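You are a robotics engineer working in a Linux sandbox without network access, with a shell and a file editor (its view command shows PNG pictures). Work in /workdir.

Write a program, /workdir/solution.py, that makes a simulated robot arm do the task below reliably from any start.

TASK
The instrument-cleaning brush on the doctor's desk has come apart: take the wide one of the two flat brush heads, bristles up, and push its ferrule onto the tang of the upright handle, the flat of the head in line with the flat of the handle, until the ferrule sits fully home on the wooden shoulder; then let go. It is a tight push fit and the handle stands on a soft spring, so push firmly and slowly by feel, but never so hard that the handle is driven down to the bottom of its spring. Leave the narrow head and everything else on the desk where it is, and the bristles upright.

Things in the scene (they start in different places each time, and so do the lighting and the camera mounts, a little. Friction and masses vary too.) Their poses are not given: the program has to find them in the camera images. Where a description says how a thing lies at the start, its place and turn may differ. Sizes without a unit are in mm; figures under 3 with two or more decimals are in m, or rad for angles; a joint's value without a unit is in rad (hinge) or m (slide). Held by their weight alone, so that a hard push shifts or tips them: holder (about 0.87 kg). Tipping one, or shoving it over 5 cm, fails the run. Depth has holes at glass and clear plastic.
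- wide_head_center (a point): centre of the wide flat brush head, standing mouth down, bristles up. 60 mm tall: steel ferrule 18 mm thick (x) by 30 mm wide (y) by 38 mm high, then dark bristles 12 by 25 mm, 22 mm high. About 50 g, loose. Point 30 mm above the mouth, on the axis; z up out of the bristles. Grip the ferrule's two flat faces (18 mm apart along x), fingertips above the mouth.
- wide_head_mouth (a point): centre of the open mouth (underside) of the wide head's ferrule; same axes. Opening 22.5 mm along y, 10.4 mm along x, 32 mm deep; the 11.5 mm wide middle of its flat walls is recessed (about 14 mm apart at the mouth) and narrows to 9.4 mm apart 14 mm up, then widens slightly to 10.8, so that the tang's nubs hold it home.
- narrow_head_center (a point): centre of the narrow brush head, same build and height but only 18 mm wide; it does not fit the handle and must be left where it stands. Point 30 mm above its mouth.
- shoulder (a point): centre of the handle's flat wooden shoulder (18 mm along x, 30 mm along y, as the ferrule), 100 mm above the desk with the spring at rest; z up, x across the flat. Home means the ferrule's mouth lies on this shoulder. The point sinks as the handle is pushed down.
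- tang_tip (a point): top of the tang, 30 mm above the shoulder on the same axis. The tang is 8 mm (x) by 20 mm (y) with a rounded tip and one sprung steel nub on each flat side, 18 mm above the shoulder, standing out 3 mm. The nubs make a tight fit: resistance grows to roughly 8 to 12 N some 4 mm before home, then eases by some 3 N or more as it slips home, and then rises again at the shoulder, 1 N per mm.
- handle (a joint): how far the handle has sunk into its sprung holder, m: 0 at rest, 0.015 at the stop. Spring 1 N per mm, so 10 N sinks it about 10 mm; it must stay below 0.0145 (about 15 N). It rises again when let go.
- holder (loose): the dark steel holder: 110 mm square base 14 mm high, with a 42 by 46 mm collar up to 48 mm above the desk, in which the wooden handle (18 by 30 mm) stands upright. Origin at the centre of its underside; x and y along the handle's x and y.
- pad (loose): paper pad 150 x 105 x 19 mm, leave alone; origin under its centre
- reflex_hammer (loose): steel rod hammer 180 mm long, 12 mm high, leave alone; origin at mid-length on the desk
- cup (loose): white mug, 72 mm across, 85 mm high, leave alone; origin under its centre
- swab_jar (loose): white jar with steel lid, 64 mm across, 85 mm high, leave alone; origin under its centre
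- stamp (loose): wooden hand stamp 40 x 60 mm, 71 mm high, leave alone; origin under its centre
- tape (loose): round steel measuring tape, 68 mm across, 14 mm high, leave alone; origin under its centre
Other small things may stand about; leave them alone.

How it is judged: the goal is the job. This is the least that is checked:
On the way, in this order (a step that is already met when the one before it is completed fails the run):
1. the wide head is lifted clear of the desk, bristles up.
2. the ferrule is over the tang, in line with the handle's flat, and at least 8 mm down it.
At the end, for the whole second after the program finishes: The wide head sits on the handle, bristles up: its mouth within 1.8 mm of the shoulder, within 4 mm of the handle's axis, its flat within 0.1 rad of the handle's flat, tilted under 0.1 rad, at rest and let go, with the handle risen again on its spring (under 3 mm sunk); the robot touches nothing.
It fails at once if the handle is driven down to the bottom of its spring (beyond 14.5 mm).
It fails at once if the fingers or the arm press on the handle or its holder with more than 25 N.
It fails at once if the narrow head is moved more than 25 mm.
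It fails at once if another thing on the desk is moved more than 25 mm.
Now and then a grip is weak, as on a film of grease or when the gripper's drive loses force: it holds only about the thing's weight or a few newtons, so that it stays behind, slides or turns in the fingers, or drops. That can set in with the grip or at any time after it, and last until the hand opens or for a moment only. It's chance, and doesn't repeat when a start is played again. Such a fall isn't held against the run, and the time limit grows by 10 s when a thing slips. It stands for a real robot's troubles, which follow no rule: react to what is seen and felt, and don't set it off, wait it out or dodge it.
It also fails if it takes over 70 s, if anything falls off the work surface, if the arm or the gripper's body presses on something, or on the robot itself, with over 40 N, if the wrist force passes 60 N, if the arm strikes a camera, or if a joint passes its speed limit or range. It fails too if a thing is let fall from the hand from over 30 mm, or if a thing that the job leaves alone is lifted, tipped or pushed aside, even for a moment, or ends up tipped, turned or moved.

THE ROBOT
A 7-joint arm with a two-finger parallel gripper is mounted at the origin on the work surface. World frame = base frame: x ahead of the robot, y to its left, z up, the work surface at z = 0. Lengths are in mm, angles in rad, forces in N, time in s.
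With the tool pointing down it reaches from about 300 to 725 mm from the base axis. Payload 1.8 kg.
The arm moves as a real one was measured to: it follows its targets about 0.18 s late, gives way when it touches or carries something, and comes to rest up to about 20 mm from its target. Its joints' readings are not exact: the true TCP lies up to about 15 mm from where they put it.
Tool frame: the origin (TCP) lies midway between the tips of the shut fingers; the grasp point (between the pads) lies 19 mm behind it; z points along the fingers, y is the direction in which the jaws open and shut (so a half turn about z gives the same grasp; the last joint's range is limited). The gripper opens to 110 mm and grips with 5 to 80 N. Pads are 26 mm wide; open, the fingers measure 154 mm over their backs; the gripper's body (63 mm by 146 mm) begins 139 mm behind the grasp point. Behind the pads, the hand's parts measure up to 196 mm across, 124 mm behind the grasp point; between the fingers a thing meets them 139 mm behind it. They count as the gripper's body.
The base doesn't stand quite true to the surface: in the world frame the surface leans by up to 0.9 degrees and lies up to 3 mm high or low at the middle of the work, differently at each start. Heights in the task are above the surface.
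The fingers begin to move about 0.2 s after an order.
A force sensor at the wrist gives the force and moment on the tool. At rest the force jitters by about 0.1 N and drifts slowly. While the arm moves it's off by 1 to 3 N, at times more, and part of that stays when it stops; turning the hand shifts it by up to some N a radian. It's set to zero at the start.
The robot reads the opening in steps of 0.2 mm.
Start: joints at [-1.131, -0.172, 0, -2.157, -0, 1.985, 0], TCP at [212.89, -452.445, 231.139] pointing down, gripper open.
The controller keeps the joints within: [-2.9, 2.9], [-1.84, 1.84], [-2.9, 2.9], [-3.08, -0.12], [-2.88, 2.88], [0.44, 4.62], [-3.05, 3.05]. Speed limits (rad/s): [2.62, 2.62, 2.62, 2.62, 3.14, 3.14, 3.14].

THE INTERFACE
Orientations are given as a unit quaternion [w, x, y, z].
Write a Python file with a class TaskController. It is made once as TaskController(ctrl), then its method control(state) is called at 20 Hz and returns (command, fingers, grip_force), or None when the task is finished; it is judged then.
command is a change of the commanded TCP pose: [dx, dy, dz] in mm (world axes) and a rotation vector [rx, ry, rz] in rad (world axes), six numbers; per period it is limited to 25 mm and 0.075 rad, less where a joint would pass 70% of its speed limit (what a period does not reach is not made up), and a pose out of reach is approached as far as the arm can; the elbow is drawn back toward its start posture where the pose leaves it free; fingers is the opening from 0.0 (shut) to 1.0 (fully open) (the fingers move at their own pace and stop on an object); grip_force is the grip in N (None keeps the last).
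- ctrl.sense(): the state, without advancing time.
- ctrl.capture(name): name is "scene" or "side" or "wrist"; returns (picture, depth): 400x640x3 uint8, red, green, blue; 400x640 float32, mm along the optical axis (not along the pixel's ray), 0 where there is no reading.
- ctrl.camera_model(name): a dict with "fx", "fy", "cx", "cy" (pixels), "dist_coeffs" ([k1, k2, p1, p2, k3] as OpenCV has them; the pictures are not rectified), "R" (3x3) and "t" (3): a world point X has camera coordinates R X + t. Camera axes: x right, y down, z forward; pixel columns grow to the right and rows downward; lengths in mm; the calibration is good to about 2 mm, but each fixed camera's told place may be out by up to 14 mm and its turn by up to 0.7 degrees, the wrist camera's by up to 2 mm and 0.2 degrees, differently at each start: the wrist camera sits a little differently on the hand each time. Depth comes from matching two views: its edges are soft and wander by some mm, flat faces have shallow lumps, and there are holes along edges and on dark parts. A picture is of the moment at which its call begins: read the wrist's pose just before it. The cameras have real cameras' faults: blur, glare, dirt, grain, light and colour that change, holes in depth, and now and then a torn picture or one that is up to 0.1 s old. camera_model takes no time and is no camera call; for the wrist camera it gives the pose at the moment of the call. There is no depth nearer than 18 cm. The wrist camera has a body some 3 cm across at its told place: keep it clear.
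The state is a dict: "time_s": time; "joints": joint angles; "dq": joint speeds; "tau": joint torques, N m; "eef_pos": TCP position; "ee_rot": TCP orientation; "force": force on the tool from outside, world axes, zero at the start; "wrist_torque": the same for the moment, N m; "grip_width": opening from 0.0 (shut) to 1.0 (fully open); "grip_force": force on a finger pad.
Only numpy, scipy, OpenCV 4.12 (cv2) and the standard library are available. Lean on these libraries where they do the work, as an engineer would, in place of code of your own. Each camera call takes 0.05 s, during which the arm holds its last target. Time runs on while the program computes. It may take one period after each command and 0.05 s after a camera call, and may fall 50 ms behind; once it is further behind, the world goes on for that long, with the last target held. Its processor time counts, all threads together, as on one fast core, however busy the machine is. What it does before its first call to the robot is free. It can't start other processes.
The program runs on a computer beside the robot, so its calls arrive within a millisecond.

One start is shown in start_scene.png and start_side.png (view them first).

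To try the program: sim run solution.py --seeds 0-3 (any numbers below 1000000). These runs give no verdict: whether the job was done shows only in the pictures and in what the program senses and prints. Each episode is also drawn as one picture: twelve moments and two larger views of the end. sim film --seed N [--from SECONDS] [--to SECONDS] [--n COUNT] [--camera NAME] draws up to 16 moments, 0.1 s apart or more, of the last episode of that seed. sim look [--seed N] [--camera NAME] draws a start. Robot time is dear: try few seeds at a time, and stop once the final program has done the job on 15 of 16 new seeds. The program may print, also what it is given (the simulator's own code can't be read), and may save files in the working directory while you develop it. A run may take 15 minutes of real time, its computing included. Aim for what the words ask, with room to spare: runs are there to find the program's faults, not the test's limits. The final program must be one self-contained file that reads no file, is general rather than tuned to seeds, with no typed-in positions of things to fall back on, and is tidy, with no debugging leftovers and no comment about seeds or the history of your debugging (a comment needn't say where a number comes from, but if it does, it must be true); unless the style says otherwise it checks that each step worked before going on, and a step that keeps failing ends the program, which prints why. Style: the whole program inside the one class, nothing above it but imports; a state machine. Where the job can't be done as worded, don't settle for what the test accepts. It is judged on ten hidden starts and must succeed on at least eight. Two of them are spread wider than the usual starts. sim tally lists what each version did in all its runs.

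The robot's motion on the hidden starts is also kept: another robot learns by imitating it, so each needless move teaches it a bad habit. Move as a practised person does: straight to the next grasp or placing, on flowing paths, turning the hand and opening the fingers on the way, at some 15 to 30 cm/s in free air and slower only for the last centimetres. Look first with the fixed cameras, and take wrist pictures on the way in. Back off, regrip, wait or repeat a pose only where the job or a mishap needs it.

```bash
cd /workdir; ls -la; sim --help; sim run --help; sim film --help; sim look --help; nproc; python3 -c "import cv2,scipy,numpy;print(cv2.__version__,scipy.__version__,numpy.__version__)"
```

View /workdir/start_scene.png

View /workdir/start_side.png

```text
total 652
drwxr-xr-x  3 agent agent   4096 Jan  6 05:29 .
drwxr-xr-x 23 root  root    4096 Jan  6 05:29 ..
drwxr-xr-x  2 agent agent   4096 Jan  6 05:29 pics
-rw-r--r--  1 agent agent 315210 Jan  1  1970 start_scene.png
-rw-r--r--  1 agent agent 339294 Jan  1  1970 start_side.png
usage: sim [-h] {run,look,film,tally} ...

positional arguments:
  {run,look,film,tally}

options:
  -h, --help            show this help message and exit
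usage: sim run [-h] [--seeds SEEDS] [--film] program

positional arguments:
  program

options:
  -h, --help     show this help message and exit
  --seeds SEEDS
  --film
usage: sim film [-h] [--seed SEED] [--from START] [--to STOP] [--n N]
                [--camera CAMERA]

options:
  -h, --help       show this help message and exit
  --seed SEED
  --from START
  --to STOP
  --n N
  --camera CAMERA
usage: sim look [-h] [--seed SEED] [--camera CAMERA]

options:
  -h, --help       show this help message and exit
  --seed SEED
  --camera CAMERA
4
4.12.0 1.16.1 2.3.5
```

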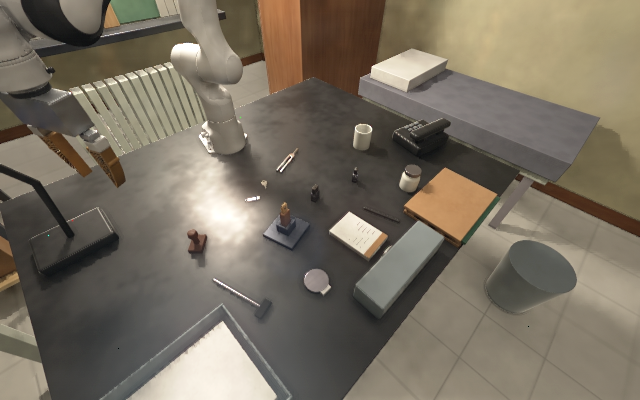

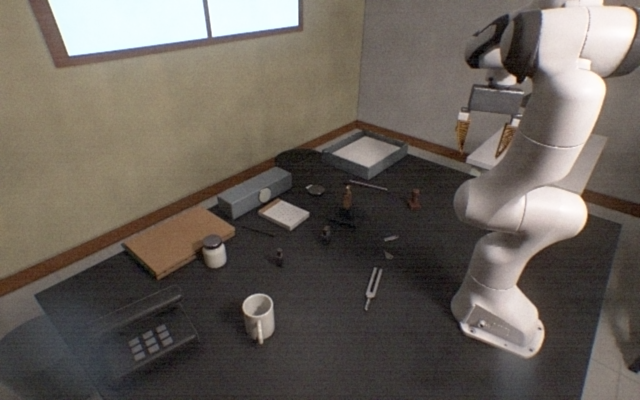

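```bash
cd /workdir; for s in 1 2 3 4 5 6; do sim look --seed $s --camera scene; done; sim look --seed 1 --camera wrist; ls pics
cat > probe0.py <<'E'
import numpy as np, pickle
class TaskController:
    def __init__(s,ctrl):
        s.c=ctrl
    def control(s,st):
        out={'st':st}
        for n in ('scene','side','wrist'):
            m=s.c.camera_model(n); out[n]=(m,)+tuple(s.c.capture(n)); 
            R=np.array(m['R']);print(n,m,-R.T@np.array(m['t']))
        print(st)
        import os,time
        pickle.dump(out,open('/workdir/data/start_%d.pkl'%len(os.listdir('/workdir/data')),'wb'))
        return None
E
mkdir -p data; sim run probe0.py --seeds 0-1; ls data pics
```

```text
picture: /workdir/pics/look_1.png
picture: /workdir/pics/look_2.png
picture: /workdir/pics/look_3.png
picture: /workdir/pics/look_4.png
picture: /workdir/pics/look_5.png
picture: /workdir/pics/look_6.png
picture: /workdir/pics/look_7.png
look_1.png
look_2.png
look_3.png
look_4.png
look_5.png
look_6.png
look_7.png
seed 0: ran (1.45 s)
  peaks (forces smoothed over 0.04 s; joint_speed as a share of its limit): {'wrist_N': 0.04, 'joint_speed': 0.0}
  printed:
    scene {'fx': 273.99999999999994, 'fy': 273.99999999999994, 'cx': 319.5, 'cy': 199.5, 'dist_coeffs': array([-0.0076,  0.0103,  0.    ,  0.    ,  0.    ]), 'R': array([[ 0.69561842,  0.71836046,  0.00855973],
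           [ 0.54470136, -0.5196135 , -0.65825697],
           [-0.46841803,  0.46255817, -0.75274464]]), 't': array([-381.74286716, -247.65013214, 1214.77895941])} [ 969.46709671 -416.35930251  754.66853944]
    side {'fx': 363.35555555555555, 'fy': 363.35555555555555, 'cx': 319.5, 'cy': 199.5, 'dist_coeffs': array([-0.05,  0.06,  0.  ,  0.  ,  0.  ]), 'R': array([[-0.75479516, -0.65585376,  0.01183729],
           [-0.36687624,  0.40712597, -0.83645099],
           [ 0.54377026, -0.63569198, -0.54791388]]), 't': array([417.93441366, 297.00428539, 931.15340882])} [-81.91484299 745.11244903 753.67419169]
    wrist {'fx': 392.96, 'fy': 391.87, 'cx': 312.03, 'cy': 202.01, 'dist_coeffs': array([-0.05149,  0.05464, -0.00058,  0.00043, -0.01781]), 'R': array([[-9.04670882e-01, -4.26110414e-01, -7.14889880e-04],
           [-4.15717077e-01,  8.82234109e-01,  2.21002914e-01],
           [-9.35409431e-02,  2.00232093e-01, -9.75272885e-01]]), 't': array([ -8.79628989, 457.83207964, 566.11198216])} [ 235.3255152  -521.01705501  450.92515398]
    {'time_s': 0.0, 'joints': array([-1.13100804e+00, -1.72891568e-01,  1.51614762e-05, -2.16012918e+00,
           -1.13374610e-07,  1.98522836e+00,  1.49553078e-05]), 'dq': array([-0.00087166, -0.0006185 , -0.00047753,  0.00018913,  0.00080032,
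            0.00113291,  0.00021047]), 'tau': array([-1.17504025e-01, -2.69198164e+01, -2.86362538e-01,  2.54965331e+01,
            7.59159810e-01,  2.74058892e+00,  1.93656894e-02]), 'eef_pos': array([ 212.35299897, -451.29693439,  230.12321533]), 'ee_rot': array([-5.37163621e-04,  8.44318213e-01, -5.35841158e-01, -8.48960583e-04]), 'force': array([0., 0., 0.]), 'wrist_torque': array([-0.00312758, -0.00202303, -0.00470438]), 'grip_force': 0.0, 'grip_width': 1.0}
seed 1: ran (1.45 s)
  peaks (forces smoothed over 0.04 s; joint_speed as a share of its limit): {'wrist_N': 0.07, 'joint_speed': 0.0}
  printed:
    scene {'fx': 273.99999999999994, 'fy': 273.99999999999994, 'cx': 319.5, 'cy': 199.5, 'dist_coeffs': array([-0.0076,  0.0103,  0.    ,  0.    ,  0.    ]), 'R': array([[ 7.13703440e-01,  7.00447688e-01,  6.61377729e-04],
           [ 5.06560551e-01, -5.15494470e-01, -6.91130855e-01],
           [-4.83760073e-01,  4.93597496e-01, -7.22729343e-01]]), 't': array([-402.78651754, -232.61807218, 1196.84523358])} [ 984.29119927 -428.54225597  704.49203631]
    side {'fx': 363.35555555555555, 'fy': 363.35555555555555, 'cx': 319.5, 'cy': 199.5, 'dist_coeffs': array([-0.05,  0.06,  0.  ,  0.  ,  0.  ]), 'R': array([[-0.77334085, -0.63396744, -0.00540522],
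           [-0.34591088,  0.42907123, -0.83441209],
           [ 0.53130932, -0.64341523, -0.55111454]]), 't': array([433.12438896, 286.42812187, 953.99244167])} [-72.83369439 765.50196305 767.09932969]
    wrist {'fx': 392.96, 'fy': 391.87, 'cx': 312.03, 'cy': 202.01, 'dist_coeffs': array([-0.05149,  0.05464, -0.00058,  0.00043, -0.01781]), 'R': array([[-9.04676267e-01, -4.26098977e-01, -7.16840437e-04],
           [-4.15706116e-01,  8.82238757e-01,  2.21004980e-01],
           [-9.35375717e-02,  2.00235956e-01, -9.75272416e-01]]), 't': array([ -8.79497255, 457.83000713, 566.11445065])} [ 235.31910213 -521.01937307  450.92679147]
    {'time_s': 0.0, 'joints': array([-1.13099844e+00, -1.72883908e-01, -1.06582197e-05, -2.16013887e+00,
            2.66695268e-06,  1.98525079e+00, -4.08583011e-06]), 'dq': array([-0.00075206, -0.00013405,  0.00099142,  0.00038771,  0.00044872,
            0.00052135,  0.00013577]), 'tau': array([ 2.93133426e-01, -2.69798121e+01,  2.03165618e-01,  2.55119232e+01,
            8.10509731e-01,  2.74145604e+00,  1.84519329e-02]), 'eef_pos': array([ 212.3482044 , -451.30237515,  230.11678354]), 'ee_rot': array([-5.38763398e-04,  8.44318774e-01, -5.35840279e-01, -8.44930365e-04]), 'force': array([0., 0., 0.]), 'wrist_torque': array([ 0.00464233, -0.01062143,  0.00314246]), 'grip_force': 0.0, 'grip_width': 1.0}
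2 run
data:
start_0.pkl
start_1.pkl

pics:
look_1.png
look_2.png
look_3.png
look_4.png
look_5.png
look_6.png
look_7.png
```

```bash
cd /workdir; python3 -c "
import cv2,numpy as np,pickle
I=[cv2.imread(f'pics/look_{i}.png') for i in range(1,7)]
print(I[0].shape)
cv2.imwrite('m.png',np.vstack([np.hstack(I[i:i+2]) for i in (0,2,4)]))
rows=[]
for k in (0,1):
  d=pickle.load(open(f'data/start_{k}.pkl','rb'))
  for n in ('scene','side'):
    m,im,D=d[n]
    v,u=np.mgrid[:400,:640]
    K=np.array([[m['fx'],0,m['cx']],[0,m['fy'],m['cy']],[0,0,1]])
    xy=cv2.undistortPoints(np.stack([u,v],-1).reshape(-1,1,2).astype('f4'),K,m['dist_coeffs']).reshape(400,640,2)
    P=(np.dstack([xy,np.ones((400,640))])*D[...,None]-m['t'])@m['R']
    z=cv2.applyColorMap(np.clip((P[...,2]+20)*2,0,255).astype('u1'),cv2.COLORMAP_TURBO);z[D==0]=0
    rows.append(cv2.resize(np.hstack([im[100:340,160:480,::-1],z[100:340,160:480]]),None,fx=1.5*1.5,fy=1.5*1.5,interpolation=cv2.INTER_NEAREST))
cv2.imwrite('m2.png',np.vstack(rows))
"
```

View /workdir/m.png

View /workdir/m2.png

View /workdir/pics/look_7.png

```text
(400, 640, 3)
```

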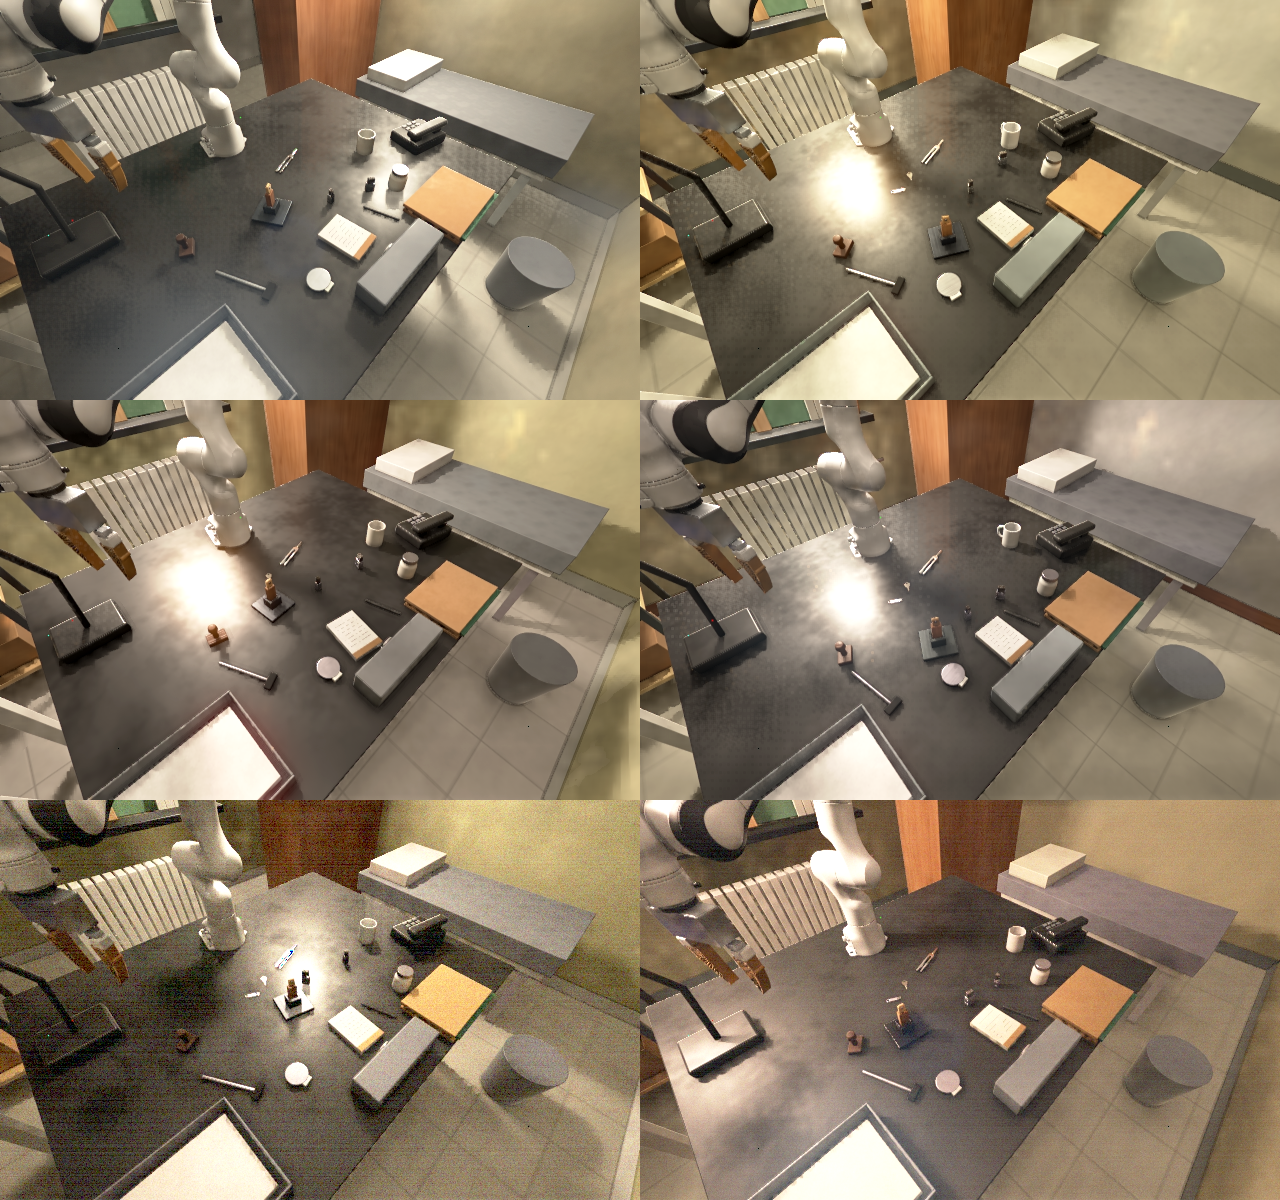

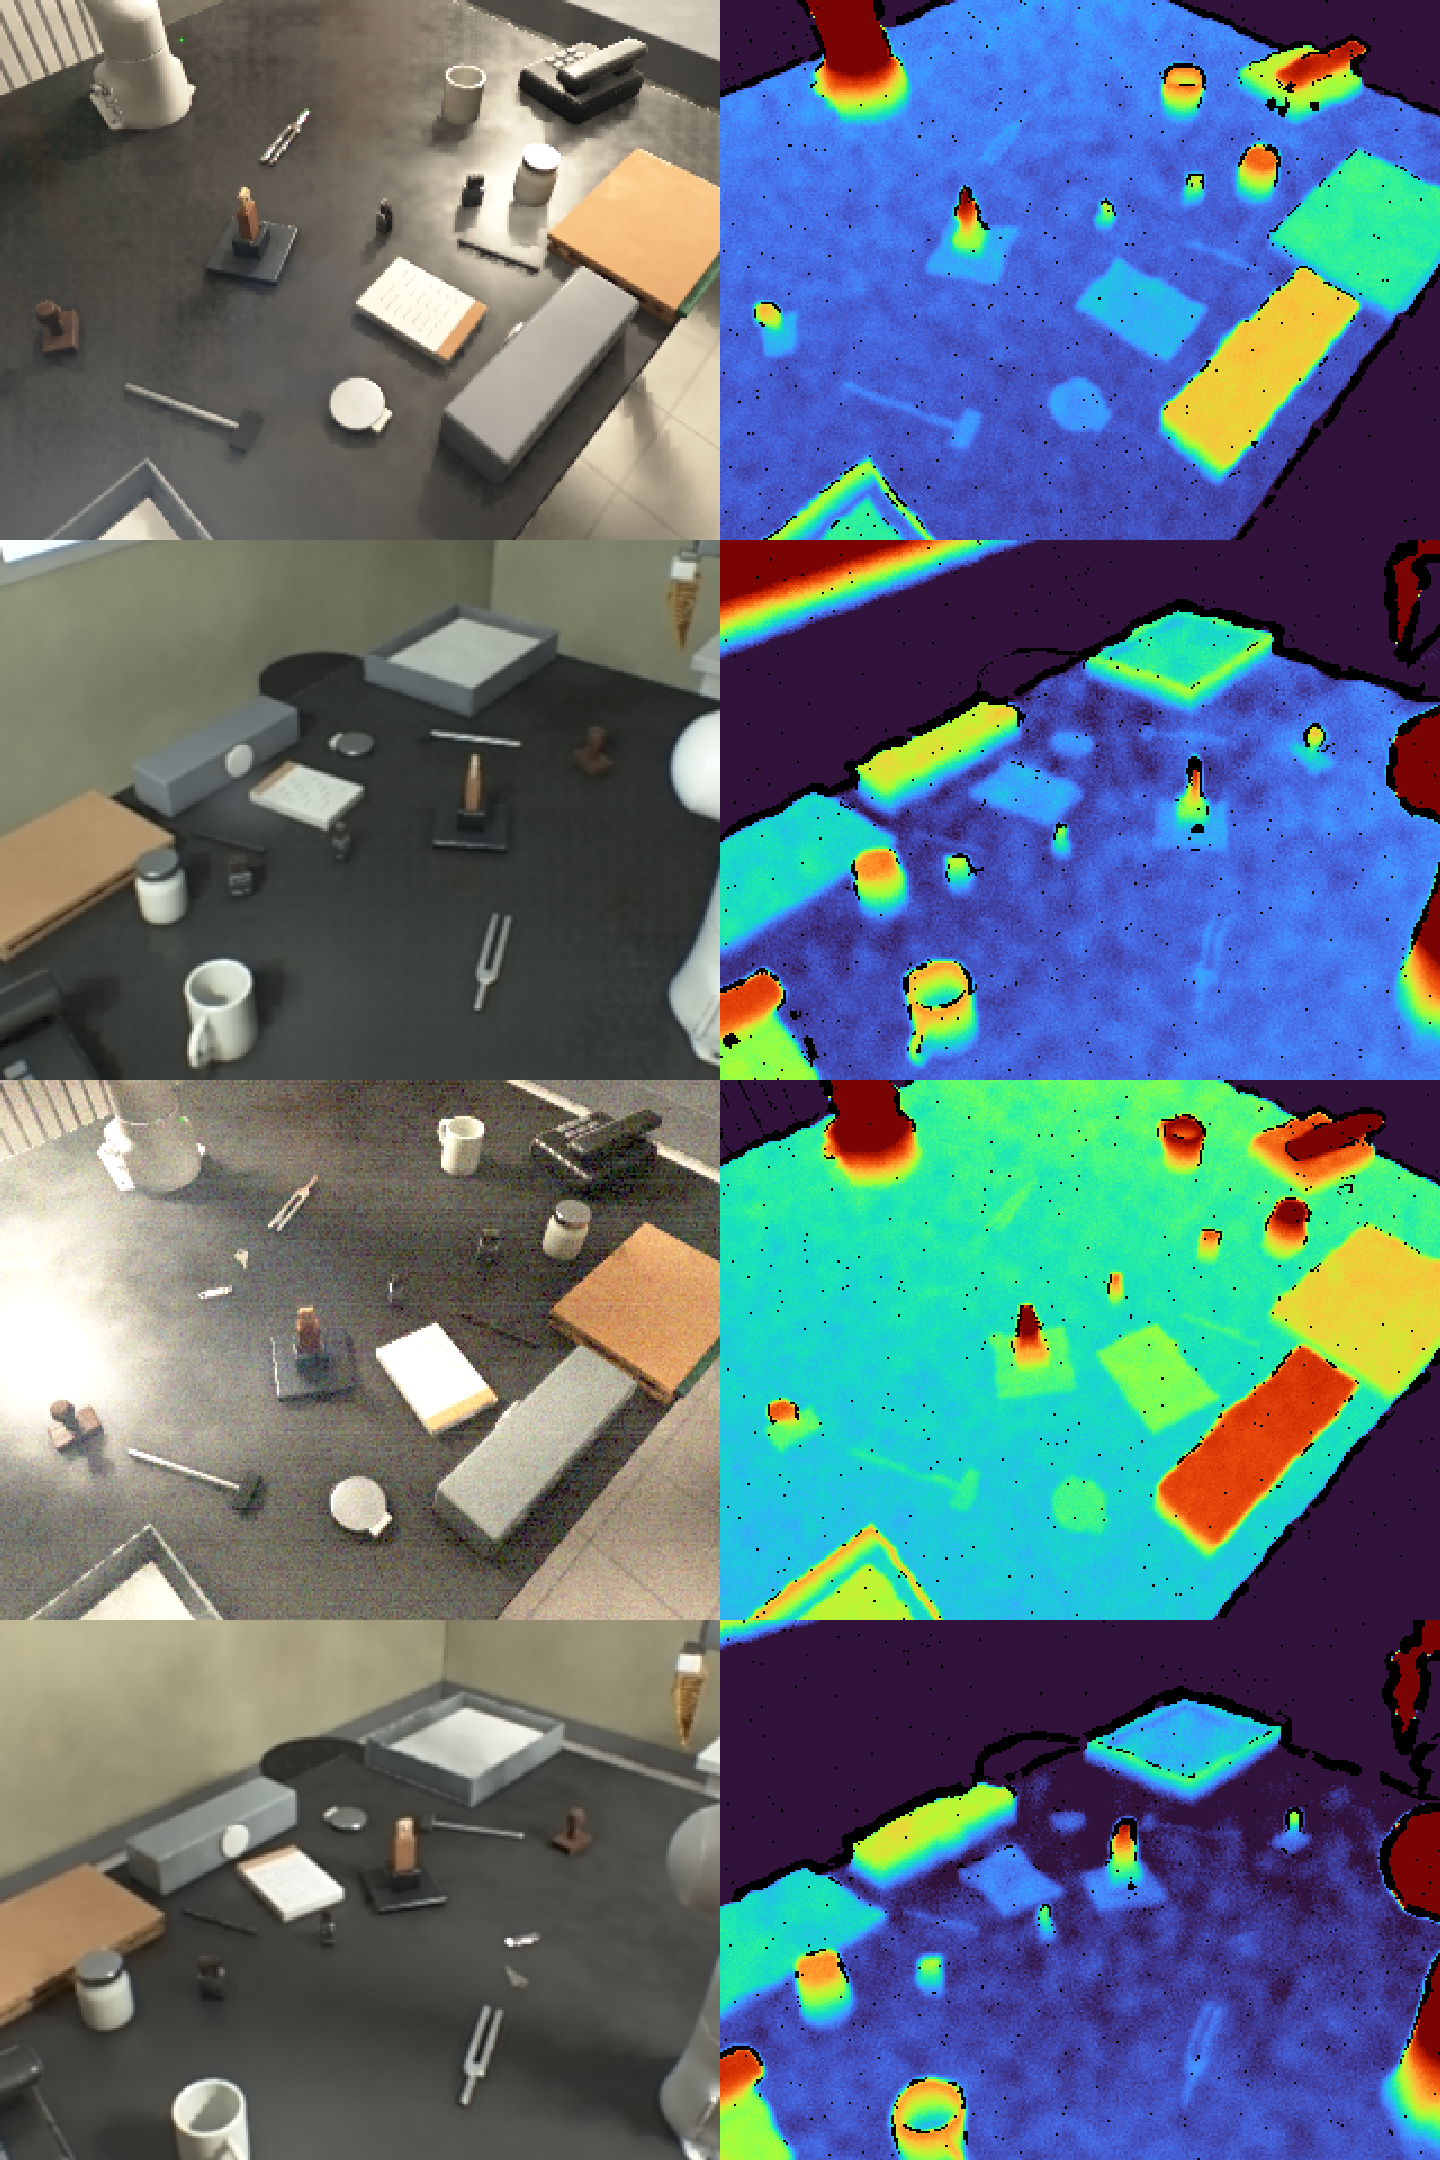

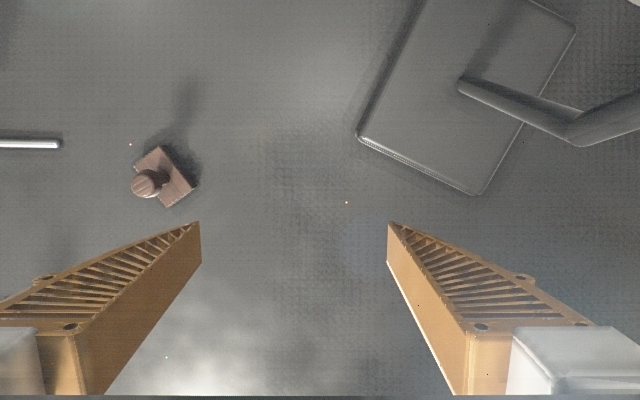

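```bash
cd /workdir; cat > lib.py <<'E'
import cv2,numpy as np,pickle
from scipy.spatial.transform import Rotation as Rot
_c={}
def rays(m):
    k=m['fx']
    if k not in _c:
        v,u=np.mgrid[:400,:640]
        K=np.array([[m['fx'],0,m['cx']],[0,m['fy'],m['cy']],[0,0,1]])
        xy=cv2.undistortPoints(np.stack([u,v],-1).reshape(-1,1,2).astype('f4'),K,m['dist_coeffs']).reshape(400,640,2)
        _c[k]=np.dstack([xy,np.ones((400,640))])
    return _c[k]
def cloud(m,D): return (rays(m)*D[...,None]-m['t'])@m['R']
def plane(P,D):
    Q=P[::4,::4][D[::4,::4]>0]; r=np.hypot(Q[:,0],Q[:,1])
    Q=Q[(r>200)&(r<800)&(Q[:,0]>100)&(abs(Q[:,2])<60)]
    A=np.c_[Q[:,:2],np.ones(len(Q))]
    c=np.array([0,0,np.median(Q[:,2])])
    for t in (15,10,6,4,3):
        k=abs(Q[:,2]-A@c)<t; c=np.linalg.lstsq(A[k],Q[k,2],rcond=None)[0]
    return c
def rot(q): return Rot.from_quat(np.r_[q[1:],q[0]]).as_matrix()
E
python3 -c "
from lib import *
for k in (0,1):
  d=pickle.load(open(f'data/start_{k}.pkl','rb'))
  st=d['st'];m=d['wrist'][0];Rt=rot(st['ee_rot']);print(Rt.T@(-m['R'].T@m['t']-st['eef_pos']),m['R']@Rt)
  for n in ('scene','side','wrist'):
    m,im,D=d[n];P=cloud(m,D);c=plane(P,D);H=P[...,2]-P[...,:2]@c[:2]-c[2];print(n,c,c@[500,0,1])
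    k=(D>0)&(H>28)&(H<170)&(P[...,0]>100)&(P[...,0]<900)&(abs(P[...,1])<600)
    g=np.zeros((240,160),'u1');Q=P[k];ij=((Q[:,1]+600)//5).astype(int),((Q[:,0]-100)//5).astype(int);g[ij]=1
    N,L=cv2.connectedComponents(cv2.dilate(g,np.ones((3,3))));l=L[ij];h=H[k]
    for i in range(1,N):
      q=Q[l==i]
      if len(q)>8: print('  ',len(q),np.median(q[:,:2],0).round(),np.ptp(q[:,:2],axis=0).round(),h[l==i].max().round())
"
```

```text
[  72.41996247    8.89604514 -220.9556312 ] [[ 3.87469999e-04  9.99999672e-01  7.11784656e-04]
 [-9.75713504e-01  5.33976267e-04 -2.19049933e-01]
 [-2.19050242e-01 -6.09622623e-04  9.75713390e-01]]
scene [-0.01052192  0.00529421  0.74548253] -4.515476809998963
   1207 [ 141. -567.] [103.  95.] 170.0
   7138 [ 712. -477.] [279. 213.] 59.0
   104 [ 377. -379.] [63. 26.] 73.0
   267 [ 442. -106.] [77. 57.] 124.0
   5531 [852. 131.] [155. 638.] 75.0
   43 [549.  72.] [25. 25.] 57.0
   49 [609. 214.] [21. 31.] 59.0
   303 [672. 288.] [67. 89.] 88.0
   295 [446. 384.] [91. 89.] 81.0
   630 [588. 542.] [181.  92.] 104.0
side [-0.01841645 -0.00349881  1.75789876] -7.450325388237322
   1232 [ 732. -485.] [286. 215.] 57.0
   55 [ 364. -382.] [23. 53.] 68.0
   199 [ 424. -100.] [66. 75.] 104.0
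   1396 [823.  44.] [ 97. 310.] 77.0
   40 [538.  72.] [25. 37.] 55.0
   101 [599. 215.] [57. 35.] 61.0
   3400 [798. 349.] [275. 286.] 90.0
   896 [430. 397.] [121. 125.] 81.0
   2203 [554. 563.] [225. 118.] 103.0
wrist [-0.02552789 -0.02283025  3.77698952] -8.986957507608864
   8426 [ 138. -566.] [88. 83.] 170.0
   32 [ 114. -442.] [40. 64.] 170.0
   860 [ 355. -389.] [206. 243.] 168.0
   95 [ 288. -191.] [ 92. 226.] 167.0
   14 [ 119. -211.] [31. 21.] 51.0
   16 [ 198. -176.] [32. 16.] 62.0
[  72.422387      8.89730938 -220.94787526] [[ 4.02203119e-04  9.99999662e-01  7.16825184e-04]
 [-9.75715075e-01  5.49451295e-04 -2.19042895e-01]
 [-2.19043215e-01 -6.11317403e-04  9.75714967e-01]]
scene [-8.47894133e-03  1.68323800e-02  2.63772565e+01] 22.137785831485004
   1105 [ 144. -564.] [97. 98.] 170.0
   7543 [ 714. -486.] [276. 211.] 59.0
   109 [ 417. -396.] [58. 31.] 69.0
   6142 [848. 124.] [163. 634.] 75.0
   277 [ 554. -102.] [90. 59.] 125.0
   40 [548.  75.] [27. 32.] 57.0
   62 [588. 253.] [38. 32.] 58.0
   318 [665. 351.] [75. 89.] 86.0
   322 [395. 411.] [128. 110.] 79.0
   745 [590. 540.] [179. 103.] 103.0
side [-9.45002557e-03  1.34005216e-02 -9.47081176e+00] -14.195824551707346
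   1330 [ 734. -482.] [282. 224.] 59.0
   33 [ 412. -391.] [19. 29.] 65.0
   1432 [824.  52.] [ 99. 315.] 76.0
   259 [543. -89.] [81. 68.] 117.0
   41 [552.  80.] [33. 30.] 51.0
   3457 [797. 384.] [275. 284.] 86.0
   111 [584. 265.] [51. 47.] 59.0
   1099 [381. 435.] [147. 106.] 82.0
   2147 [552. 567.] [224. 104.] 103.0
wrist [-0.01154144 -0.01315402  0.39432453] -5.376396752189507
   7834 [ 138. -566.] [86. 83.] 170.0
   11 [ 108. -458.] [15. 24.] 160.0
   15 [ 109. -433.] [30. 22.] 163.0
   874 [ 402. -409.] [43. 38.] 72.0
   90 [ 388. -281.] [188. 229.] 170.0
   57 [ 289. -245.] [ 31. 172.] 166.0
   11 [ 147. -191.] [40. 29.] 43.0
   13 [ 223. -151.] [28. 18.] 43.0
```

```bash
cd /workdir; cat > probe1.py <<'E'
import numpy as np, pickle, sys
sys.path.insert(0,'/workdir')
from lib import *
class TaskController:
    def __init__(s,ctrl):
        s.c=ctrl; s.log=[]; s.pics=[]; s.g=s.run()
    def control(s,st):
        s.st=st
        r=next(s.g,None)
        s.log.append((st,s.p.copy(),s.R.copy()))
        if r is None: pickle.dump((s.log,s.pics),open('/workdir/data/p1.pkl','wb'))
        return r
    def snap(s,tag,n='wrist'):
        st=s.c.sense();m=s.c.camera_model(n); s.pics.append((tag,st,m)+tuple(s.c.capture(n)))
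    def go(s,p,yaw,T,f=1.0,hold=10,tag='',every=0):
        R1=np.array([[np.cos(yaw),np.sin(yaw),0],[np.sin(yaw),-np.cos(yaw),0],[0,0,-1]])
        p0=s.p.copy();R0=s.R.copy();w=Rot.from_matrix(R1@R0.T).as_rotvec();n=int(T*20)
        for i in range(1,n+hold+1):
            u=min(i/n,1);u=u*u*(3-2*u)
            pn=p0+(np.array(p)-p0)*u;Rn=Rot.from_rotvec(w*u).as_matrix()@R0
            c=np.r_[pn-s.p,Rot.from_matrix(Rn@s.R.T).as_rotvec()];s.p=pn;s.R=Rn
            if every and i%every==0: s.snap(tag+'m')
            yield c,f,20
        s.snap(tag)
        print(tag,s.st['time_s'],(s.st['eef_pos']-s.p).round(1),Rot.from_matrix(rot(s.st['ee_rot'])@s.R.T).as_rotvec().round(3),s.st['force'].round(1))
    def run(s):
        s.p=s.st['eef_pos'].copy();s.R=rot(s.st['ee_rot'])
        yield from s.go([435,-103,230],0,2.2,tag='h230',every=11)
        yield from s.go([405,-103,150],0,1,tag='h150')
        yield from s.go([405,-103,150],1.2,1.5,tag='h150r')
        yield from s.go([545,72,160],1.2,1.5,0.5,tag='n160')
        yield from s.go([605,214,160],0.5,1.5,0.5,tag='w160')
        yield from s.go([605,214,100],0.5,1,0.5,tag='w100')
        yield from s.go([605,214,100],-.7,1.5,0.5,tag='w100r')
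        yield from s.go([605,214,100],-.7,0.1,0.16,hold=20,tag='w100c')
        yield from s.go([608,214,100],-.7,0.1,0.16,hold=15,tag='step3')
        yield from s.go([611,214,100],-.7,0.1,0.16,hold=15,tag='step3')
        yield from s.go([608,217,103],-.7,0.1,0.16,hold=15,tag='step3')
E
sim run probe1.py --seeds 1
python3 -c "
from lib import *
log,pics=pickle.load(open('data/p1.pkl','rb'))
rows=[]
for tag,st,m,im,D in pics:
    if tag in('step3',): continue
    P=cloud(m,D);c=plane(P,D);H=P[...,2]-P[...,:2]@c[:2]-c[2];print(tag,c,c@np.r_[st['eef_pos'][:2],1])
    z=cv2.applyColorMap(np.clip((H+10)*1.7,0,255).astype('u1'),cv2.COLORMAP_TURBO);z[D==0]=0
    rows.append(np.hstack([im[...,::-1],z]))
cv2.imwrite('m.png',np.vstack(rows[2:7]));cv2.imwrite('m2.png',np.vstack(rows[7:]))
"
```

View /workdir/m.png

View /workdir/m2.png

```text
seed 1: ran (19.4 s)
  peaks (forces smoothed over 0.04 s; joint_speed as a share of its limit): {'wrist_N': 1.62, 'joint_speed': 0.37}
  printed:
    h230 2.9 [-8.3  1.3 -3.1] [-0.003  0.005 -0.02 ] [-0.   0.5 -0.1]
    h150 4.45 [-2.4  3.1  0.2] [ 0.012  0.006 -0.016] [0.1 0.5 0. ]
    h150r 6.5 [-2.3  3.2  1.4] [ 0.014  0.004 -0.024] [-0.2  0.8 -0. ]
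    n160 8.55 [-2.2 -0.6 -4.5] [ 0.01  -0.011  0.018] [-0.2  0.9  0.2]
    w160 10.6 [-2.5  0.8 -4.2] [ 0.019 -0.008  0.017] [ 0.5  0.6 -0. ]
    w100 12.15 [-1.9 -0.5 -2.4] [0.005 0.012 0.016] [0.1 0.6 0.1]
    w100r 14.2 [-0.  -4.7 -1.8] [-0.016  0.004  0.024] [0.3 0.4 0. ]
    w100c 15.35 [-0.6 -3.3 -2. ] [-0.012  0.005  0.02 ] [0.3 0.2 0.1]
    step3 16.25 [-3.8 -2.8 -2.3] [-0.006  0.008  0.019] [ 0.1  0.2 -0.1]
    step3 17.15 [-6.9 -2.7 -2.4] [-0.003  0.009  0.017] [0.3 0.3 0. ]
    step3 18.05 [-5.5 -1.4 -5.5] [0.    0.01  0.017] [0.3 0.3 0. ]
seed 1 drawn, picture: /workdir/pics/film_3_1.png
1 run
h230m [-0.02488818 -0.0233637   3.90067752] 8.531781554045754
h230m [-0.01929449 -0.02462533  4.73775384] 7.411677587773392
h230m [-0.01201157 -0.02531529  5.58230509] 6.336913253872283
h230m [-0.0065901  -0.02487369  5.70513742] 5.827554893448012
h230 [-0.00557379 -0.02468038  5.53656554] 5.669385721480537
h150 [-4.58634051e-03 -2.19926642e-02  5.34095011e+00] 5.691365826128135
h150r [-4.43244138e-03 -2.30766998e-02  4.97703101e+00] 5.495701581136791
n160 [ 0.0039321  -0.02155896  3.8950231 ] 4.4890008508779795
w160 [ 0.00937483 -0.0179039   2.47610799] 4.279548423712019
w100 [ 0.009032  -0.0169868  2.4540514] 4.274436629900967
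w100r [ 0.01019505 -0.01559608  1.61839836] 4.522160457232297
w100c [ 0.01017433 -0.01574747  1.66552457] 4.496689533987955
```

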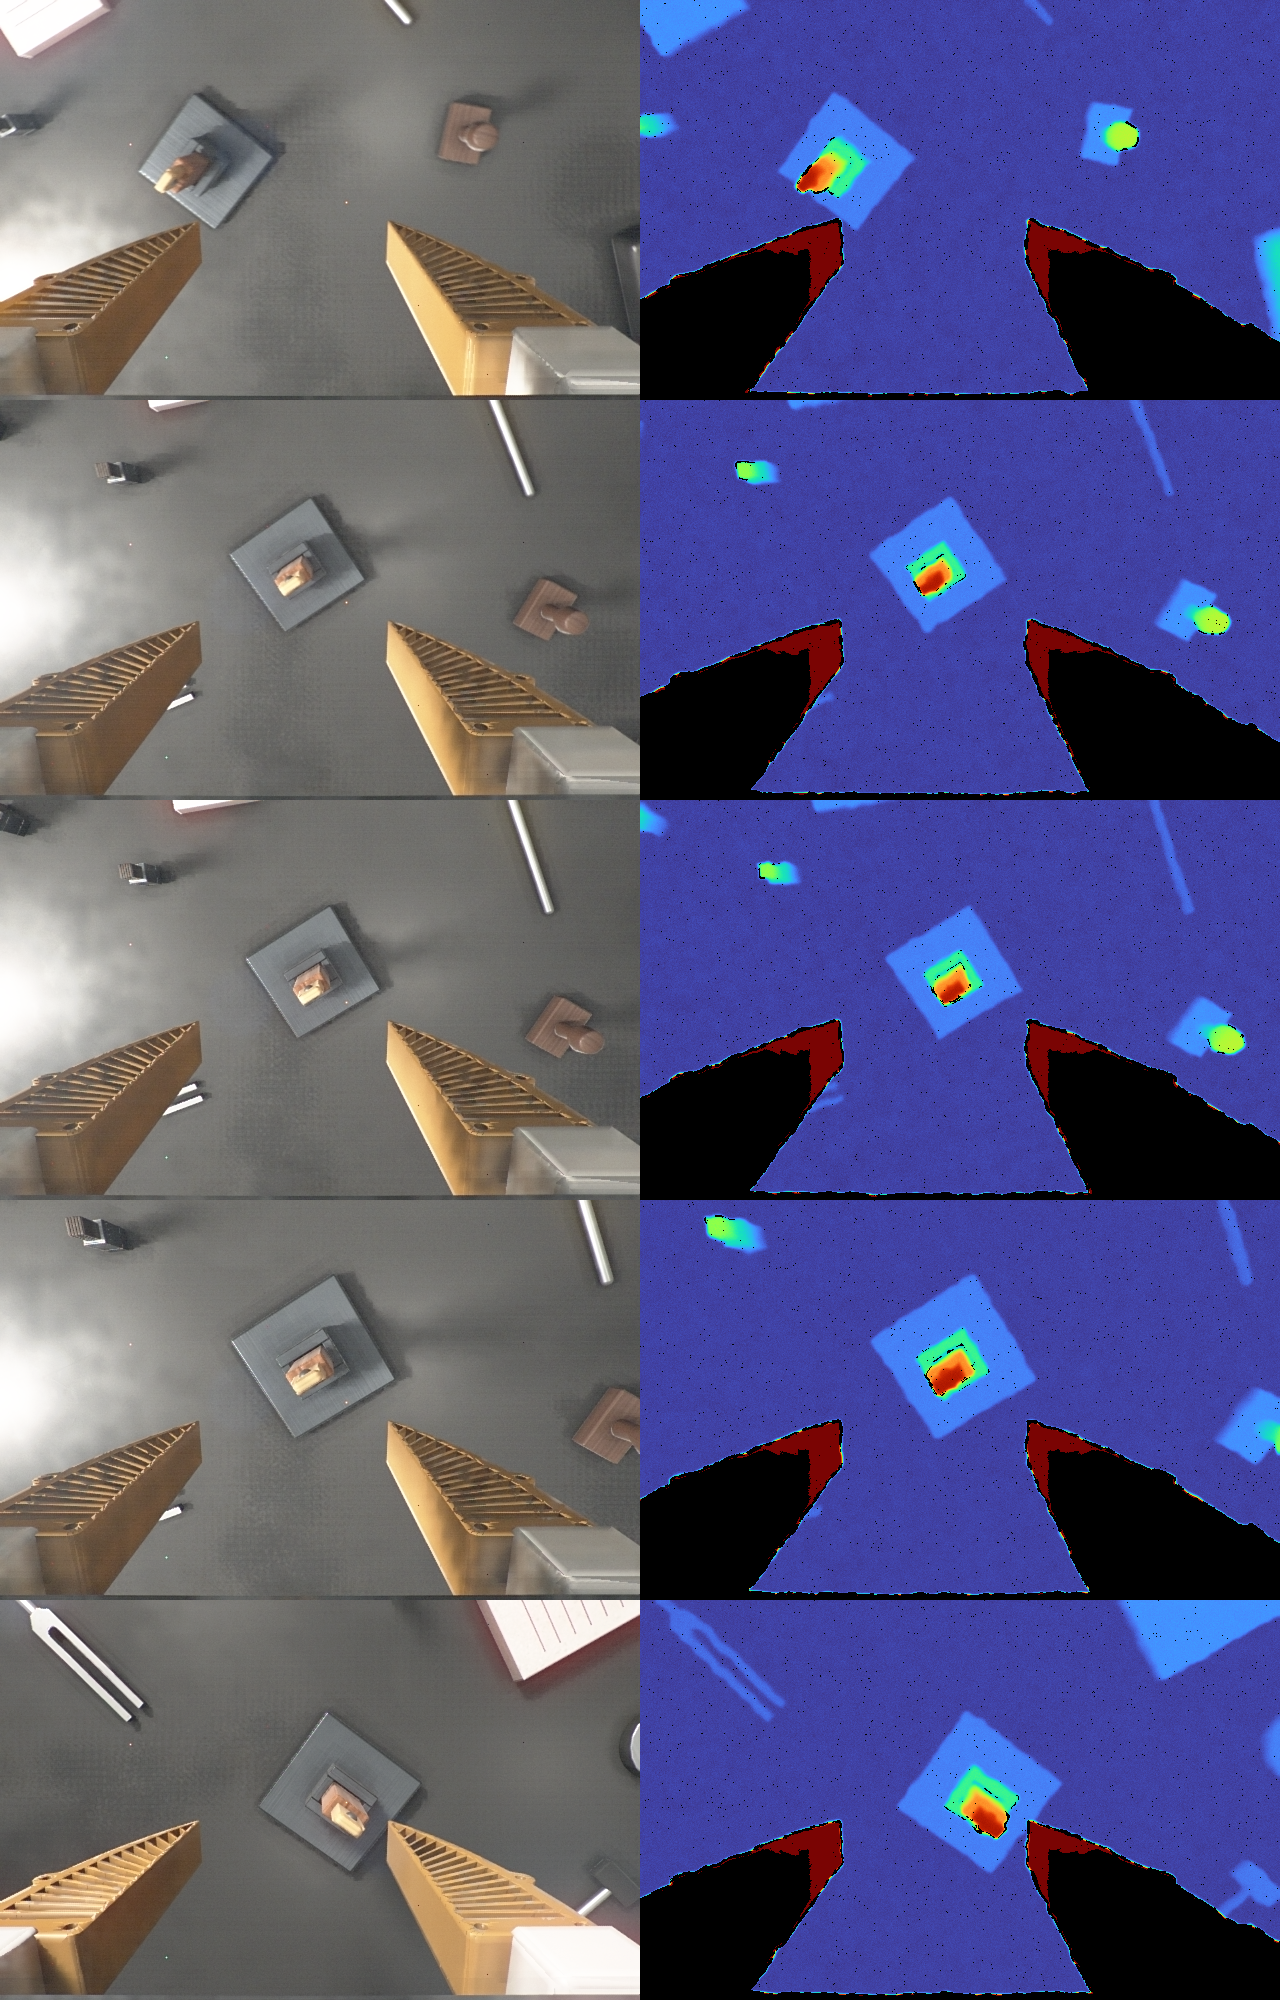

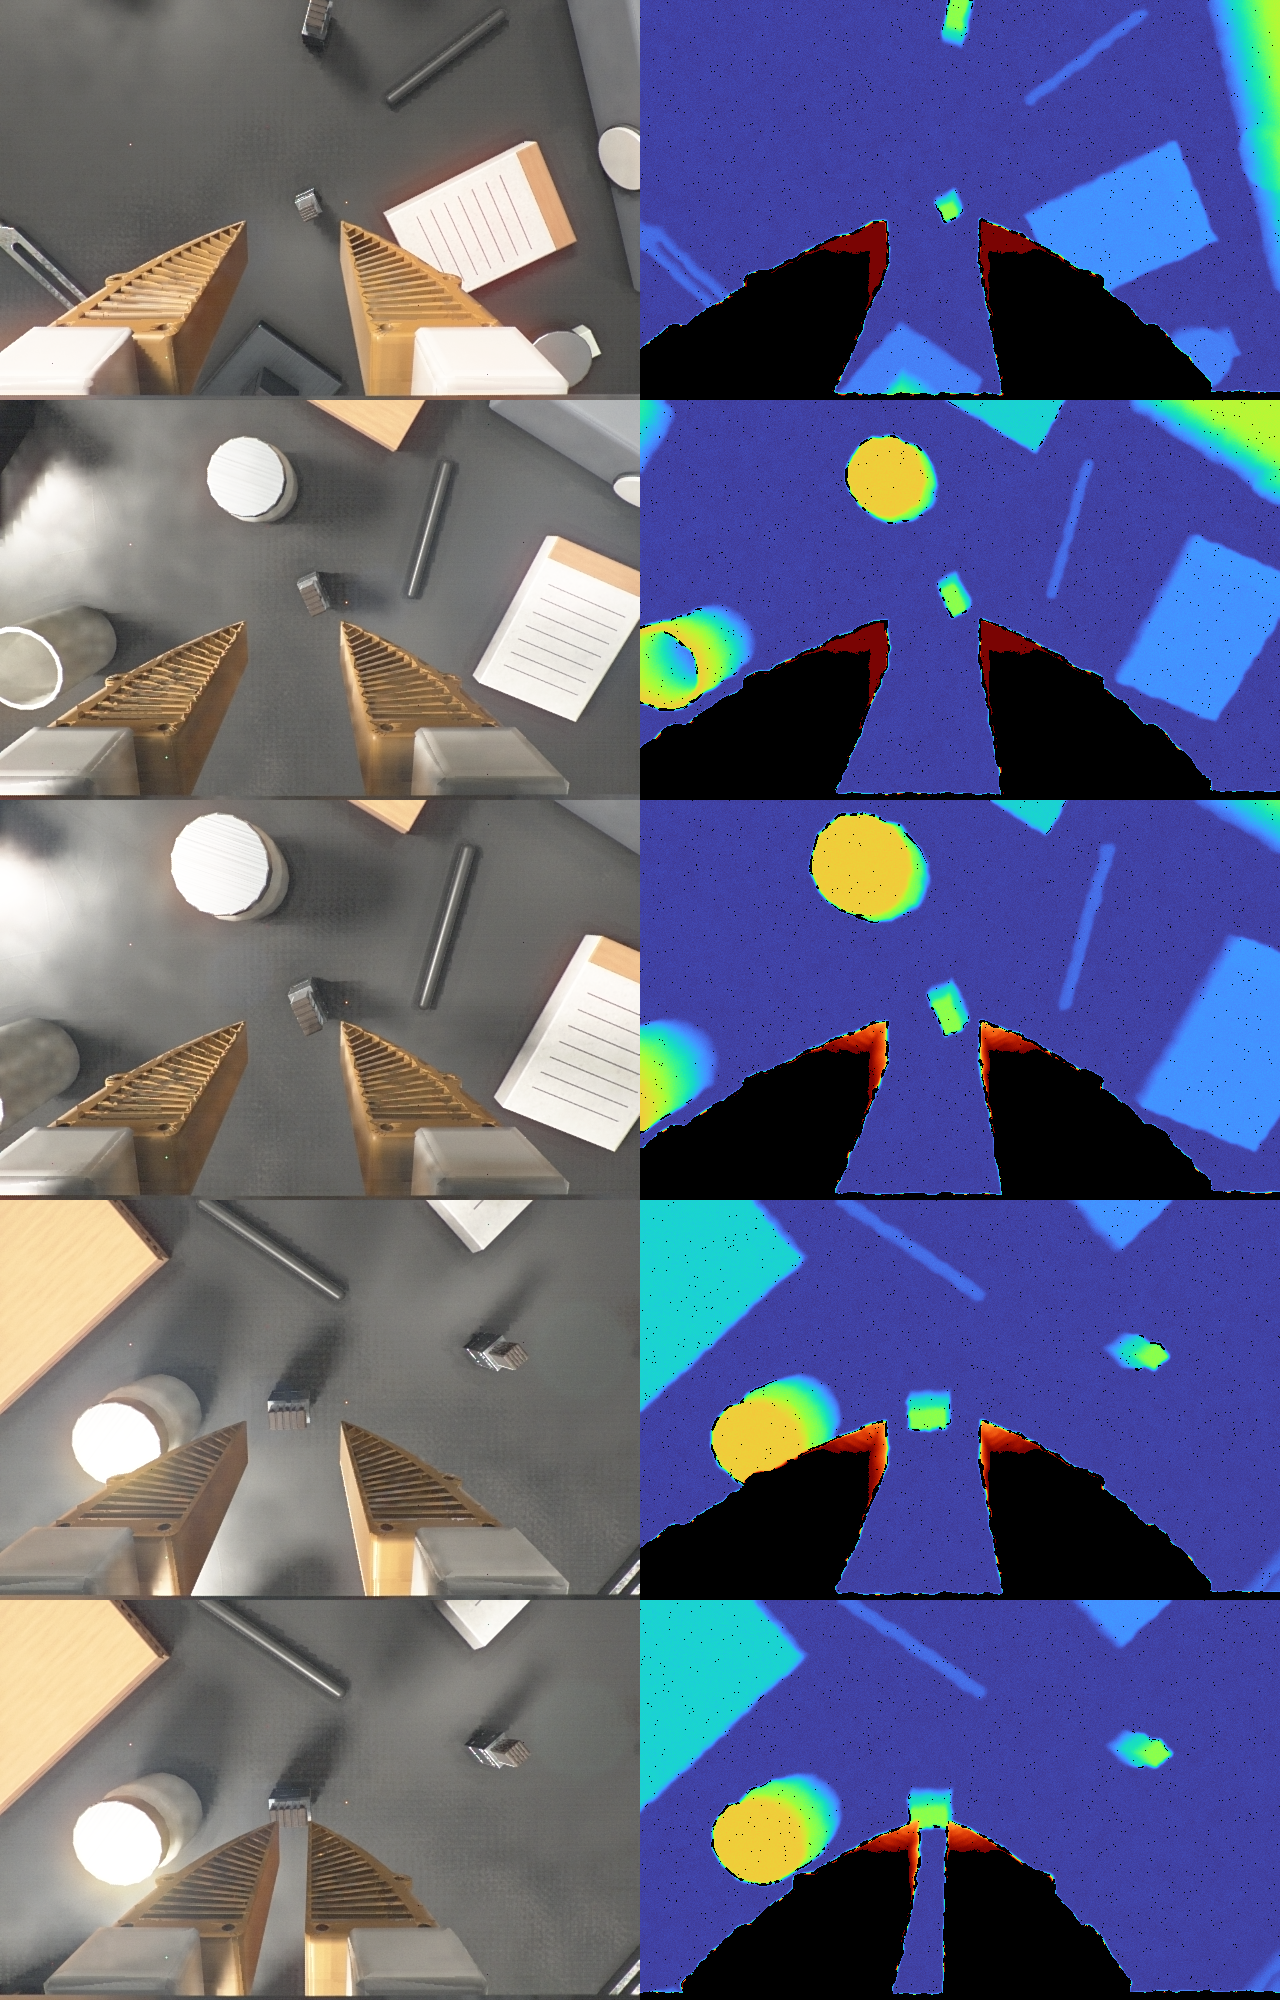

